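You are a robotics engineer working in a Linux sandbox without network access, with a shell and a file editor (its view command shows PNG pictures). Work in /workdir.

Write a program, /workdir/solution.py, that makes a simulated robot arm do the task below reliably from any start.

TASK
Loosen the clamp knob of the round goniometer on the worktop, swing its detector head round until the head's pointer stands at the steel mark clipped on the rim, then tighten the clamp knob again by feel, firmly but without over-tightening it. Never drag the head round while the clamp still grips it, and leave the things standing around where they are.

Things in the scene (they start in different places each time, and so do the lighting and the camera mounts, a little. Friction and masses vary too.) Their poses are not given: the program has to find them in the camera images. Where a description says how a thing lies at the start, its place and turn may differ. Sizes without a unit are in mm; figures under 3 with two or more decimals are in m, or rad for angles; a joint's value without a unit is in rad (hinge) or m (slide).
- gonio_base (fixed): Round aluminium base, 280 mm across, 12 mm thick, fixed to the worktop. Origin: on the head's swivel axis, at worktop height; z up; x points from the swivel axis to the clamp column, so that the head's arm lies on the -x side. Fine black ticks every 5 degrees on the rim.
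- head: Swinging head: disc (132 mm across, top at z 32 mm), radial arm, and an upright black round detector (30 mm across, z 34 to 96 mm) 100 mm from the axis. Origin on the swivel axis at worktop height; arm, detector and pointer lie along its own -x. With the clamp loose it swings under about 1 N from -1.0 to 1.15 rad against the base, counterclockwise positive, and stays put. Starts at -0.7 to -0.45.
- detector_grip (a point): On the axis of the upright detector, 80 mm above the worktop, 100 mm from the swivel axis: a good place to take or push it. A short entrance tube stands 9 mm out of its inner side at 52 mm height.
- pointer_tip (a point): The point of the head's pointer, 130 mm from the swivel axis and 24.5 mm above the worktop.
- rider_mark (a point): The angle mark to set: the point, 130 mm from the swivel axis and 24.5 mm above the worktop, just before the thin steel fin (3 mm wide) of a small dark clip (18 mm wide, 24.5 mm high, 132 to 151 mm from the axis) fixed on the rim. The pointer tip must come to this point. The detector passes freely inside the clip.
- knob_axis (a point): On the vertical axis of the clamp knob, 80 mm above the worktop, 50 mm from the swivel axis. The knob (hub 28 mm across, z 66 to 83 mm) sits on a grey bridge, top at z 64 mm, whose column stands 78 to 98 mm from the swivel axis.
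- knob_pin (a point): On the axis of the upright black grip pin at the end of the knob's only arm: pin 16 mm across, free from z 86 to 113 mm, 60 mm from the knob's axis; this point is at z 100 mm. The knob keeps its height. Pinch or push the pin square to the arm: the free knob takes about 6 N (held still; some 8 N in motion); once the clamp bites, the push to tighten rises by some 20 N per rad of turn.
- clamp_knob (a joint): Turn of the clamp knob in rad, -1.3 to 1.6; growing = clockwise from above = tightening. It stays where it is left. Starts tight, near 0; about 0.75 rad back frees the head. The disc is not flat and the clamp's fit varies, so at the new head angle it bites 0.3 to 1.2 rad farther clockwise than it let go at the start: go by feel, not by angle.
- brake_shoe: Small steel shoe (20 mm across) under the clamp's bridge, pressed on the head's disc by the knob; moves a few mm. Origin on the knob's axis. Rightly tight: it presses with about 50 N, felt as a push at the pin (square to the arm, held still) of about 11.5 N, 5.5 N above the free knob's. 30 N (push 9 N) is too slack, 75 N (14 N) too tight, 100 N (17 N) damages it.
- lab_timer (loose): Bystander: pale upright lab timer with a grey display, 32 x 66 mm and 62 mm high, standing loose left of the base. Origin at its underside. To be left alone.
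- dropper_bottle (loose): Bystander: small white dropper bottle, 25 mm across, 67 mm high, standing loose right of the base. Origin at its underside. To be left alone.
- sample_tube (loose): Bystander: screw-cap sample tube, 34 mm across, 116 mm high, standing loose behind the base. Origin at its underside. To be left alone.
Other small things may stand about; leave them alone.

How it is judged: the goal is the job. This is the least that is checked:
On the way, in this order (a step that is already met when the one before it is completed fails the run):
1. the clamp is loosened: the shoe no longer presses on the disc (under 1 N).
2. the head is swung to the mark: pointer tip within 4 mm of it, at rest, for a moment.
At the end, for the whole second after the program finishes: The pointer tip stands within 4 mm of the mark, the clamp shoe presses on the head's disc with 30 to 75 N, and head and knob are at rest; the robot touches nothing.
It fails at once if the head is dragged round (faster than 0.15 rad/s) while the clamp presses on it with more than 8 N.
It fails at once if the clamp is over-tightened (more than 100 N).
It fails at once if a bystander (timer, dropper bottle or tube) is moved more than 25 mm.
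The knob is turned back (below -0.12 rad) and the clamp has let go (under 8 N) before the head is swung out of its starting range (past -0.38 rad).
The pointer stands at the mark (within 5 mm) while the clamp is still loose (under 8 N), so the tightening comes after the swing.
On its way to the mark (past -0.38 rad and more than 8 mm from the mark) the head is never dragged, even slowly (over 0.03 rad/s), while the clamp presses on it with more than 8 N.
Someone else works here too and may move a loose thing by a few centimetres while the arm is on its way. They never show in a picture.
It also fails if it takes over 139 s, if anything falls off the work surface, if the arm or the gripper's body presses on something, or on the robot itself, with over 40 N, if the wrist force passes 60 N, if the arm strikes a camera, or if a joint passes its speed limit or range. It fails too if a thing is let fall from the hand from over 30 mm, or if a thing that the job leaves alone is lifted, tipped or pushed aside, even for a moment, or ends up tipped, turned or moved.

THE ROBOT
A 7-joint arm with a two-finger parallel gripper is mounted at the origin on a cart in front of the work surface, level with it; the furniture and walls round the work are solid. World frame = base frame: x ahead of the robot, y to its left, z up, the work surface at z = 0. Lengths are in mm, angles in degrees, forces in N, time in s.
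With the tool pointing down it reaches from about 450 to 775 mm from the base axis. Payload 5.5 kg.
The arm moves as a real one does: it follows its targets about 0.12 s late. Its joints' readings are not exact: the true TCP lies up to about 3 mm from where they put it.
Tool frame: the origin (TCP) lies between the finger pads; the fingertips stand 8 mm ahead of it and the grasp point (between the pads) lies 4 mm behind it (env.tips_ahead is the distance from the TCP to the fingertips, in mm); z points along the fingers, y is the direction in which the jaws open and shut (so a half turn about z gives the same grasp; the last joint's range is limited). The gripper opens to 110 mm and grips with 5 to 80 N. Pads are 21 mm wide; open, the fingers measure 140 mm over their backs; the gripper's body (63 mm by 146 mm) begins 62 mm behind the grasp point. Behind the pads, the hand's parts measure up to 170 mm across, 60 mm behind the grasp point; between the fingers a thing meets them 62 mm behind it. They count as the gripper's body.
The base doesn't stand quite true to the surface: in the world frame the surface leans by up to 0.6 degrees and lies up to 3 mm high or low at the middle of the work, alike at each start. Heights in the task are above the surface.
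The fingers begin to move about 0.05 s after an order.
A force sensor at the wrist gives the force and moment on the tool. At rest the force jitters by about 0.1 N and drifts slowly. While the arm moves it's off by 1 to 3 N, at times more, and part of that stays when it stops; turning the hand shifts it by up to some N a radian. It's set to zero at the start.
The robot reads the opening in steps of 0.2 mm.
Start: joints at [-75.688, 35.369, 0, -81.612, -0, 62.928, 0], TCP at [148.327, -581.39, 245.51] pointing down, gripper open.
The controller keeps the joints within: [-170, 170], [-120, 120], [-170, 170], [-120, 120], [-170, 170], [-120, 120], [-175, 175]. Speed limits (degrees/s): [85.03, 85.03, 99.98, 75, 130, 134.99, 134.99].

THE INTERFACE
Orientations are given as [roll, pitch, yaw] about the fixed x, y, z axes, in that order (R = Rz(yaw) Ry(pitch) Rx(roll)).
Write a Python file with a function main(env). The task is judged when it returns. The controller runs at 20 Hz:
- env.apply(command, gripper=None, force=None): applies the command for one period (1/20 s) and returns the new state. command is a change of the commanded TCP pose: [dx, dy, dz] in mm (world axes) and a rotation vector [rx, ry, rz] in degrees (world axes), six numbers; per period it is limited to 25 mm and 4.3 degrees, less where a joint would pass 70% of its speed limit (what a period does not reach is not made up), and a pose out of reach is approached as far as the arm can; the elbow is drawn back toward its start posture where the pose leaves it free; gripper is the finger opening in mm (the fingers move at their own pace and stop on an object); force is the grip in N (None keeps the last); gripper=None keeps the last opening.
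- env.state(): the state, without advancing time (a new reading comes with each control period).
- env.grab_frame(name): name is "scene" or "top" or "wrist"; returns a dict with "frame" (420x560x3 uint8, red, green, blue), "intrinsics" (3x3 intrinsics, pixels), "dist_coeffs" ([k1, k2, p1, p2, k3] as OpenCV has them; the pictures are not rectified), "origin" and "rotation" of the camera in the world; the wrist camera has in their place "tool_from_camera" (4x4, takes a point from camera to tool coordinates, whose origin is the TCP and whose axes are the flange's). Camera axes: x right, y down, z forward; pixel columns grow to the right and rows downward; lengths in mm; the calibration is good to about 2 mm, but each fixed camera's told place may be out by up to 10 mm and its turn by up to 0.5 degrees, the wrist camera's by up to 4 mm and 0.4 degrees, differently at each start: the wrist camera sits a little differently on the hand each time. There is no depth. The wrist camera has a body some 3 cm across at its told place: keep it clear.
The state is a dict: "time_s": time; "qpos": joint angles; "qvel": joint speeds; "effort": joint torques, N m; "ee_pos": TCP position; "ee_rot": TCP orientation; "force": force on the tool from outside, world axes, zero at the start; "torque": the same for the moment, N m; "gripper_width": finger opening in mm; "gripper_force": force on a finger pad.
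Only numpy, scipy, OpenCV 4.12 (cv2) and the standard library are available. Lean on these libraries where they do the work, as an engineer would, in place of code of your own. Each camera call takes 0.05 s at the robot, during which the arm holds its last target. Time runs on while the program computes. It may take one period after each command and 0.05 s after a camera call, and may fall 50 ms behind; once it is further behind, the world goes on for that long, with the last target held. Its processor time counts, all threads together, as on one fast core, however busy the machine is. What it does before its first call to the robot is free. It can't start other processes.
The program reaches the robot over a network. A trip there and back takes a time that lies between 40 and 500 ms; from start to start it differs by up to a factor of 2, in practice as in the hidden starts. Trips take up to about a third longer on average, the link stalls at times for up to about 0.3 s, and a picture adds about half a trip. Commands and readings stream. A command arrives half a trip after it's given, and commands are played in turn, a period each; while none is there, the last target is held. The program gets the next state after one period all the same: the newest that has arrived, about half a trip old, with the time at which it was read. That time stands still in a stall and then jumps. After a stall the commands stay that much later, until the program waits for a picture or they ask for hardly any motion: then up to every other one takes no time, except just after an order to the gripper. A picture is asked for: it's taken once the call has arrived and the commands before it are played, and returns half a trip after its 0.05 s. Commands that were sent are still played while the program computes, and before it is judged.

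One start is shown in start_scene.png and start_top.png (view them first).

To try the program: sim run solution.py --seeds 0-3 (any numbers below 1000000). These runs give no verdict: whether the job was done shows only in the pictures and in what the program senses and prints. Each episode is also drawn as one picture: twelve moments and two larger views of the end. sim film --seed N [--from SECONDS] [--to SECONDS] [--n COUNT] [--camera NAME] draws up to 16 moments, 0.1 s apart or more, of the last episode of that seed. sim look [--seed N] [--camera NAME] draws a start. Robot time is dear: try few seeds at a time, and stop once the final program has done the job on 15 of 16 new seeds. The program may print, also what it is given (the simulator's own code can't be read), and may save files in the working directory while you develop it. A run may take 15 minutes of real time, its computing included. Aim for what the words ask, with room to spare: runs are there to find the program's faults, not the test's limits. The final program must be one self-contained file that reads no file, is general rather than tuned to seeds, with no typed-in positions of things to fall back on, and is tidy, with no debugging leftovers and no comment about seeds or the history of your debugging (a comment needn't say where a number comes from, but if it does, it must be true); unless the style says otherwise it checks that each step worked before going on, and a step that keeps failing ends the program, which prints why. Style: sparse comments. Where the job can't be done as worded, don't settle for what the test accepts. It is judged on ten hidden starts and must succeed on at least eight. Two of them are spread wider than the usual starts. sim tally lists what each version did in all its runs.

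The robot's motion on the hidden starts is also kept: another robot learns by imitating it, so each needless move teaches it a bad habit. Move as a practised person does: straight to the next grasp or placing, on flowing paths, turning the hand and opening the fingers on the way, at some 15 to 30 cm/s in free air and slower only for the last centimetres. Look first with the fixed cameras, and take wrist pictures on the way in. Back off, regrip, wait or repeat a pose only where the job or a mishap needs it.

View /workdir/start_scene.png

View /workdir/start_top.png

```bash
cd /workdir; ls -la; sim --help; sim run --help; sim look --help; sim film --help; nproc; python3 -c "import matplotlib, PIL; print('ok')"
```

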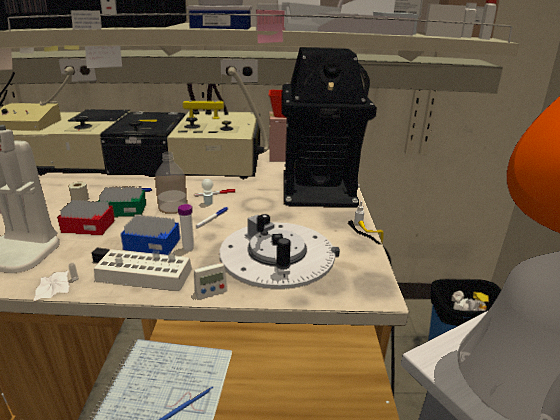

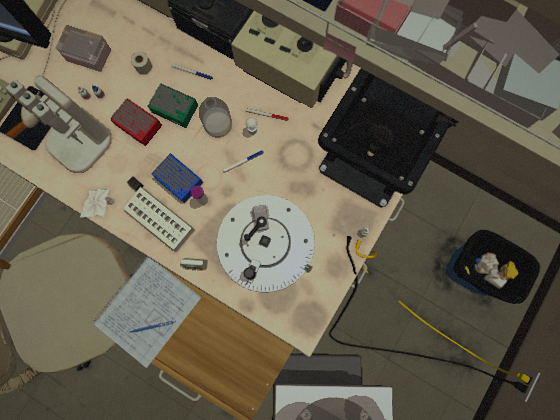

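```text
total 852
drwxr-xr-x  3 agent agent   4096 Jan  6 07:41 .
drwxr-xr-x 23 root  root    4096 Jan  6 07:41 ..
drwxr-xr-x  2 agent agent   4096 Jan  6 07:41 pics
-rw-r--r--  1 agent agent 434276 Jan  1  1970 start_scene.png
-rw-r--r--  1 agent agent 421383 Jan  1  1970 start_top.png
usage: sim [-h] {run,look,film,tally} ...

positional arguments:
  {run,look,film,tally}

options:
  -h, --help            show this help message and exit
usage: sim run [-h] [--seeds SEEDS] [--film] program

positional arguments:
  program

options:
  -h, --help     show this help message and exit
  --seeds SEEDS
  --film
usage: sim look [-h] [--seed SEED] [--camera CAMERA]

options:
  -h, --help       show this help message and exit
  --seed SEED
  --camera CAMERA
usage: sim film [-h] [--seed SEED] [--from START] [--to STOP] [--n N]
                [--camera CAMERA]

options:
  -h, --help       show this help message and exit
  --seed SEED
  --from START
  --to STOP
  --n N
  --camera CAMERA
4
Traceback (most recent call last):
  File "<string>", line 1, in <module>
    import matplotlib, PIL; print('ok')
    ^^^^^^^^^^^^^^^^^^^^^^
ModuleNotFoundError: No module named 'matplotlib'
```

```bash
cd /workdir; mkdir -p d; cat > probe.py <<'E'
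import numpy as np, cv2, pickle, time, os
def main(env):
    s=env.state(); print(s, env.tips_ahead, [a for a in dir(env) if a[0]!='_'])
    out={}
    for n in ("scene","top","wrist"):
        f=env.grab_frame(n); out[n]=f
        print(n,{k:v for k,v in f.items() if k!='frame'}, env.state()['time_s'])
    out['state']=s
    pickle.dump(out,open('d/p_%d.pkl'%(time.time()*1000),'wb'))
E
sim run probe.py --seeds 0-0; ls d pics
```

```text
seed 0: ran (3.05 s)
  peaks (forces smoothed over 0.04 s; joint_speed as a share of its limit): {'wrist_N': 0.03, 'joint_speed': 0.0}
  printed:
    {'time_s': 0.0, 'qpos': array([-7.56880237e+01,  3.53685337e+01,  5.60631888e-04, -8.16119700e+01,
           -3.61339732e-06,  6.29272366e+01,  5.55420890e-04]), 'qvel': array([-0.04045522, -0.03733956, -0.03449832, -0.02831792,  0.02480768,
            0.07693435,  0.00794713]), 'effort': array([-2.26713137e-01, -5.99730020e+01, -5.97758938e-01,  2.47933195e+01,
           -6.53079872e-01, -1.07823443e-02,  2.33680363e-02]), 'ee_pos': array([ 148.33064626, -581.39458854,  245.51268258]), 'ee_rot': array([1.79999678e+02, 9.22597625e-02, 1.04311879e+02]), 'force': array([0., 0., 0.]), 'torque': array([-0.00292537, -0.00189223, -0.00440021]), 'gripper_force': 0.0, 'gripper_width': 110.594} 8.0 ['Unreachable', 'apply', 'grab_frame', 'state', 'tips_ahead']
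    scene {'intrinsics': array([[419.9137569 ,   0.        , 273.85797335],
           [  0.        , 419.9137569 , 211.29989186],
           [  0.        ,   0.        ,   1.        ]]), 'dist_coeffs': array([-0.08601193,  0.        ,  0.        ,  0.        ,  0.        ]), 'origin': array([-221.85138313,  617.92269937,  546.68046529]), 'rotation': array([-116.17863604,    1.99330953, -122.11105312])} 0.3917
    top {'intrinsics': array([[488.61814699,   0.        , 286.25564013],
           [  0.        , 488.61814699, 210.30073083],
           [  0.        ,   0.        ,   1.        ]]), 'dist_coeffs': array([-0.0302303,  0.       ,  0.       ,  0.       ,  0.       ]), 'origin': array([ 377.33327151,  157.00064254, 1383.15499247]), 'rotation': array([-169.28073523,    0.34926116,  -90.01464609])} 1.0167
    wrist {'intrinsics': array([[378.66797324,   0.        , 282.57262424],
           [  0.        , 378.66797324, 207.50023267],
           [  0.        ,   0.        ,   1.        ]]), 'dist_coeffs': array([0.01951848, 0.        , 0.        , 0.        , 0.        ]), 'tool_from_camera': array([[-7.59344765e-04,  9.48657162e-01,  3.16305251e-01,
            -8.17496473e+01],
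           [-9.99999633e-01, -5.94579372e-04, -6.17417845e-04,
            -2.35932045e+01],
           [-3.97649284e-04, -3.16305603e-01,  9.48657265e-01,
            -1.28787193e+02],
           [ 0.00000000e+00,  0.00000000e+00,  0.00000000e+00,
             1.00000000e+00]])} 1.5417
1 run
d:
p_1799221597963.pkl

pics:
```

```bash
cd /workdir; sim run probe.py --seeds 1-11 | grep -E "seed|origin|\}|rotation" | cut -c1-260 | grep -v effort| head -70; ls d pics
```

```text
seed 1: ran (3.95 s)
  peaks (forces smoothed over 0.04 s; joint_speed as a share of its limit): {'wrist_N': 0.03, 'joint_speed': 0.0}
           -6.30515676e-01, -1.05361101e-03,  2.29714268e-02]), 'ee_pos': array([ 148.32802938, -581.38698465,  245.50704515]), 'ee_rot': array([1.79999877e+02, 9.06357221e-02, 1.04312489e+02]), 'force': array([0., 0., 0.]), 'torque': array([ 0.00434218, -0.00
           [  0.        ,   0.        ,   1.        ]]), 'dist_coeffs': array([-0.08601193,  0.        ,  0.        ,  0.        ,  0.        ]), 'origin': array([-203.94833611,  637.4846167 ,  545.70245581]), 'rotation': array([-116.00243385,    0.84746919, -
           [  0.        ,   0.        ,   1.        ]]), 'dist_coeffs': array([-0.0302303,  0.       ,  0.       ,  0.       ,  0.       ]), 'origin': array([ 372.17307211,  147.88253794, 1375.41377718]), 'rotation': array([-170.66941256,    0.41108185,  -91.0
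             1.00000000e+00]])} 2.3417
seed 2: ran (2.79 s)
  peaks (forces smoothed over 0.04 s; joint_speed as a share of its limit): {'wrist_N': 0.03, 'joint_speed': 0.0}
           -6.46140278e-01, -9.06319108e-03, -4.03103567e-03]), 'ee_pos': array([ 148.33372992, -581.38673272,  245.50891797]), 'ee_rot': array([-1.79999911e+02,  9.06591166e-02,  1.04313095e+02]), 'force': array([0., 0., 0.]), 'torque': array([ 0.00109356,  0
           [  0.        ,   0.        ,   1.        ]]), 'dist_coeffs': array([-0.08601193,  0.        ,  0.        ,  0.        ,  0.        ]), 'origin': array([-227.80455185,  620.80800387,  551.32210179]), 'rotation': array([-116.43514481,    0.53404729, -
           [  0.        ,   0.        ,   1.        ]]), 'dist_coeffs': array([-0.0302303,  0.       ,  0.       ,  0.       ,  0.       ]), 'origin': array([ 361.90540731,  138.17461123, 1408.6597826 ]), 'rotation': array([-169.46022538,    0.99366788,  -91.6
             1.00000000e+00]])} 1.3417
seed 3: ran (3.63 s)
  peaks (forces smoothed over 0.04 s; joint_speed as a share of its limit): {'wrist_N': 0.03, 'joint_speed': 0.0}
           -6.46798828e-01,  5.63933724e-03,  2.82580359e-02]), 'ee_pos': array([ 148.33099167, -581.38958095,  245.50934084]), 'ee_rot': array([1.79999522e+02, 9.11564470e-02, 1.04311952e+02]), 'force': array([0., 0., 0.]), 'torque': array([-0.00288991, -0.00
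           [  0.        ,   0.        ,   1.        ]]), 'dist_coeffs': array([-0.08601193,  0.        ,  0.        ,  0.        ,  0.        ]), 'origin': array([-216.95642921,  633.35004264,  555.99274752]), 'rotation': array([-115.84939122,   -0.86431188, -
           [  0.        ,   0.        ,   1.        ]]), 'dist_coeffs': array([-0.0302303,  0.       ,  0.       ,  0.       ,  0.       ]), 'origin': array([ 376.69848245,  138.04557545, 1402.75211237]), 'rotation': array([-170.26910218,    0.61686717,  -90.6
             1.00000000e+00]])} 2.0083
seed 4: ran (3.58 s)
  peaks (forces smoothed over 0.04 s; joint_speed as a share of its limit): {'wrist_N': 0.03, 'joint_speed': 0.0}
           -6.58322042e-01,  2.42840565e-02, -1.01673755e-02]), 'ee_pos': array([ 148.33176027, -581.3917196 ,  245.51042018]), 'ee_rot': array([1.79999737e+02, 9.13995833e-02, 1.04313068e+02]), 'force': array([0., 0., 0.]), 'torque': array([ 0.01141094, -0.00
           [  0.        ,   0.        ,   1.        ]]), 'dist_coeffs': array([-0.08601193,  0.        ,  0.        ,  0.        ,  0.        ]), 'origin': array([-210.91639876,  642.82595544,  570.97092372]), 'rotation': array([-1.17081167e+02, -8.63640378e-0
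           [  0.        ,   0.        ,   1.        ]]), 'dist_coeffs': array([-0.0302303,  0.       ,  0.       ,  0.       ,  0.       ]), 'origin': array([ 375.19058041,  145.55041614, 1370.24831984]), 'rotation': array([-169.1829275 ,    0.32368231,  -92.0
             1.00000000e+00]])} 2.0833
seed 5: ran (3.04 s)
  peaks (forces smoothed over 0.04 s; joint_speed as a share of its limit): {'wrist_N': 0.03, 'joint_speed': 0.0}
           -6.62893012e-01, -1.53540098e-02,  3.37050799e-02]), 'ee_pos': array([ 148.3310348 , -581.3880804 ,  245.50921547]), 'ee_rot': array([1.79999730e+02, 9.13960336e-02, 1.04313146e+02]), 'force': array([0., 0., 0.]), 'torque': array([-0.00096435,  0.00
           [  0.        ,   0.        ,   1.        ]]), 'dist_coeffs': array([-0.08601193,  0.        ,  0.        ,  0.        ,  0.        ]), 'origin': array([-213.03947097,  648.11318035,  546.54073682]), 'rotation': array([-114.24795389,    0.96521705, -
           [  0.        ,   0.        ,   1.        ]]), 'dist_coeffs': array([-0.0302303,  0.       ,  0.       ,  0.       ,  0.       ]), 'origin': array([ 350.82315394,  144.75705045, 1401.39261108]), 'rotation': array([-168.82234824,    0.43770088,  -91.2
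             1.00000000e+00]])} 1.575
seed 6: ran (2.98 s)
  peaks (forces smoothed over 0.04 s; joint_speed as a share of its limit): {'wrist_N': 0.03, 'joint_speed': 0.0}
           -6.74085968e-01,  3.92094787e-03,  5.28608092e-03]), 'ee_pos': array([ 148.32239861, -581.38923126,  245.51225479]), 'ee_rot': array([-1.79999685e+02,  9.09608615e-02,  1.04312265e+02]), 'force': array([0., 0., 0.]), 'torque': array([0.00502017, 0.0
           [  0.        ,   0.        ,   1.        ]]), 'dist_coeffs': array([-0.08601193,  0.        ,  0.        ,  0.        ,  0.        ]), 'origin': array([-203.2181691 ,  648.96164522,  571.74007394]), 'rotation': array([-115.87408268,    1.68745458, -
           [  0.        ,   0.        ,   1.        ]]), 'dist_coeffs': array([-0.0302303,  0.       ,  0.       ,  0.       ,  0.       ]), 'origin': array([ 356.82934437,  127.00191119, 1405.01623886]), 'rotation': array([-169.65860272,    0.38577004,  -88.5
             1.00000000e+00]])} 1.5083
seed 7: ran (3.83 s)
  peaks (forces smoothed over 0.04 s; joint_speed as a share of its limit): {'wrist_N': 0.03, 'joint_speed': 0.0}
           -6.60184492e-01, -3.80153439e-02,  2.52297833e-02]), 'ee_pos': array([ 148.32508306, -581.38709516,  245.50427736]), 'ee_rot': array([1.79999839e+02, 9.07537021e-02, 1.04312087e+02]), 'force': array([0., 0., 0.]), 'torque': array([-0.00612799,  0.00
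           [  0.        ,   0.        ,   1.        ]]), 'dist_coeffs': array([-0.08601193,  0.        ,  0.        ,  0.        ,  0.        ]), 'origin': array([-236.84451344,  627.93859591,  541.17836014]), 'rotation': array([-114.09460232,    1.17407127, -
           [  0.        ,   0.        ,   1.        ]]), 'dist_coeffs': array([-0.0302303,  0.       ,  0.       ,  0.       ,  0.       ]), 'origin': array([ 372.49048676,  154.71216241, 1373.22645585]), 'rotation': array([-170.00145713,   -0.95219335,  -90.7
             1.00000000e+00]])} 2.2833
seed 8: ran (3.29 s)
  peaks (forces smoothed over 0.04 s; joint_speed as a share of its limit): {'wrist_N': 0.03, 'joint_speed': 0.0}
           -6.41238399e-01, -6.73422184e-03,  1.40533947e-03]), 'ee_pos': array([ 148.32457733, -581.3909463 ,  245.51257774]), 'ee_rot': array([1.79999944e+02, 9.10399947e-02, 1.04311457e+02]), 'force': array([0., 0., 0.]), 'torque': array([-0.00125523,  0.00
           [  0.        ,   0.        ,   1.        ]]), 'dist_coeffs': array([-0.08601193,  0.        ,  0.        ,  0.        ,  0.        ]), 'origin': array([-234.4460603 ,  639.63465715,  564.31727116]), 'rotation': array([-114.62427135,   -0.46569781, -
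           [  0.        ,   0.        ,   1.        ]]), 'dist_coeffs': array([-0.0302303,  0.       ,  0.       ,  0.       ,  0.       ]), 'origin': array([ 349.61223276,  149.33603067, 1397.21051849]), 'rotation': array([-1.68576749e+02, -8.41027237e-02, -9
             1.00000000e+00]])} 1.8
seed 9: ran (2.93 s)
  peaks (forces smoothed over 0.04 s; joint_speed as a share of its limit): {'wrist_N': 0.03, 'joint_speed': 0.0}
           -6.64657363e-01, -2.57477332e-02, -1.28866280e-02]), 'ee_pos': array([ 148.33820707, -581.39306532,  245.51827349]), 'ee_rot': array([1.79999970e+02, 9.20473323e-02, 1.04313425e+02]), 'force': array([0., 0., 0.]), 'torque': array([ 0.00238671,  0.00
           [  0.        ,   0.        ,   1.        ]]), 'dist_coeffs': array([-0.08601193,  0.        ,  0.        ,  0.        ,  0.        ]), 'origin': array([-227.7597758 ,  652.28065132,  545.62745333]), 'rotation': array([-114.40979956,    1.00565971, -
           [  0.        ,   0.        ,   1.        ]]), 'dist_coeffs': array([-0.0302303,  0.       ,  0.       ,  0.       ,  0.       ]), 'origin': array([ 350.95718496,  142.20137383, 1401.16289882]), 'rotation': array([-168.56759987,    1.10007697,  -89.5
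             1.00000000e+00]])} 1.4583
seed 10: ran (2.92 s)
  peaks (forces smoothed over 0.04 s; joint_speed as a share of its limit): {'wrist_N': 0.03, 'joint_speed': 0.0}
           -6.34515368e-01,  1.28667814e-03, -1.29124344e-02]), 'ee_pos': array([ 148.33046009, -581.39243262,  245.50652153]), 'ee_rot': array([1.79999702e+02, 9.12868534e-02, 1.04312590e+02]), 'force': array([0., 0., 0.]), 'torque': array([ 0.00698853, -0.00
           [  0.        ,   0.        ,   1.        ]]), 'dist_coeffs': array([-0.08601193,  0.        ,  0.        ,  0.        ,  0.        ]), 'origin': array([-235.0662535 ,  642.72178373,  544.67404642]), 'rotation': array([-115.10675409,   -0.7945069 , -
           [  0.        ,   0.        ,   1.        ]]), 'dist_coeffs': array([-0.0302303,  0.       ,  0.       ,  0.       ,  0.       ]), 'origin': array([ 363.73108028,  138.60636291, 1406.50824927]), 'rotation': array([-1.69670422e+02,  9.73348770e-02, -9
             1.00000000e+00]])} 1.4667
seed 11: ran (3.98 s)
  peaks (forces smoothed over 0.04 s; joint_speed as a share of its limit): {'wrist_N': 0.03, 'joint_speed': 0.0}
           -6.80508805e-01, -3.91522871e-02,  1.21882098e-02]), 'ee_pos': array([ 148.32722965, -581.38085001,  245.50444406]), 'ee_rot': array([1.79999984e+02, 8.98376577e-02, 1.04312357e+02]), 'force': array([0., 0., 0.]), 'torque': array([ 0.00138561, -0.01
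           [  0.        ,   0.        ,   1.        ]]), 'dist_coeffs': array([-0.08601193,  0.        ,  0.        ,  0.        ,  0.        ]), 'origin': array([-235.30209601,  642.58630344,  564.73253155]), 'rotation': array([-116.44743529,   -0.8660554 , -
           [  0.        ,   0.        ,   1.        ]]), 'dist_coeffs': array([-0.0302303,  0.       ,  0.       ,  0.       ,  0.       ]), 'origin': array([ 349.59648341,  143.41316664, 1374.91481949]), 'rotation': array([-168.33605835,    0.31591983,  -88.9
             1.00000000e+00]])} 2.35
d:
p_1799221597963.pkl
p_1799221609829.pkl
p_1799221610018.pkl
p_1799221610468.pkl
p_1799221610610.pkl
p_1799221614283.pkl
p_1799221614499.pkl
p_1799221615349.pkl
p_1799221615456.pkl
p_1799221618252.pkl
p_1799221618259.pkl
p_1799221619295.pkl

pics:
```

```bash
cd /workdir; cat > rect.py <<'E'
import numpy as np, cv2, pickle, glob
from scipy.spatial.transform import Rotation as Ro
def proj(f,P):
    R=Ro.from_euler('xyz',f['rotation'],degrees=True).as_matrix()
    c=(P-f['origin'])@R
    x=c[...,:2]/c[...,2:]; r=(x**2).sum(-1,keepdims=True)
    x=x*(1+f['dist_coeffs'][0]*r)
    K=f['intrinsics']; return x*[K[0,0],K[1,1]]+K[:2,2]
ims=[];ims2=[]
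for p in sorted(glob.glob('d/p_*.pkl')):
    o=pickle.load(open(p,'rb'))
    X,Y=np.meshgrid(np.arange(800,350,-1.),np.arange(450,0,-1.),indexing='ij')
    P=np.stack([X,Y,0*X+12],-1)
    for n,L in(('top',ims),('scene',ims2)):
        uv=proj(o[n],P).astype('f4')
        L.append(cv2.remap(o[n]['frame'],uv[...,0],uv[...,1],cv2.INTER_CUBIC)[...,::-1])
cv2.imwrite('t.png',np.vstack([np.hstack(ims[i:i+4]) for i in(0,4,8)]))
L=[cv2.resize(pickle.load(open(p,'rb'))['scene']['frame'][170:320,180:380,::-1],None,fx=2.25,fy=2.25,interpolation=cv2.INTER_CUBIC) for p in sorted(glob.glob('d/p_*.pkl'))]
cv2.imwrite('s.png',np.vstack([np.hstack(L[i:i+4]) for i in(0,4,8)]))
cv2.imwrite('w.png',o['wrist']['frame'][...,::-1])
E
python3 rect.py
```

View /workdir/t.png

View /workdir/s.png

View /workdir/w.png

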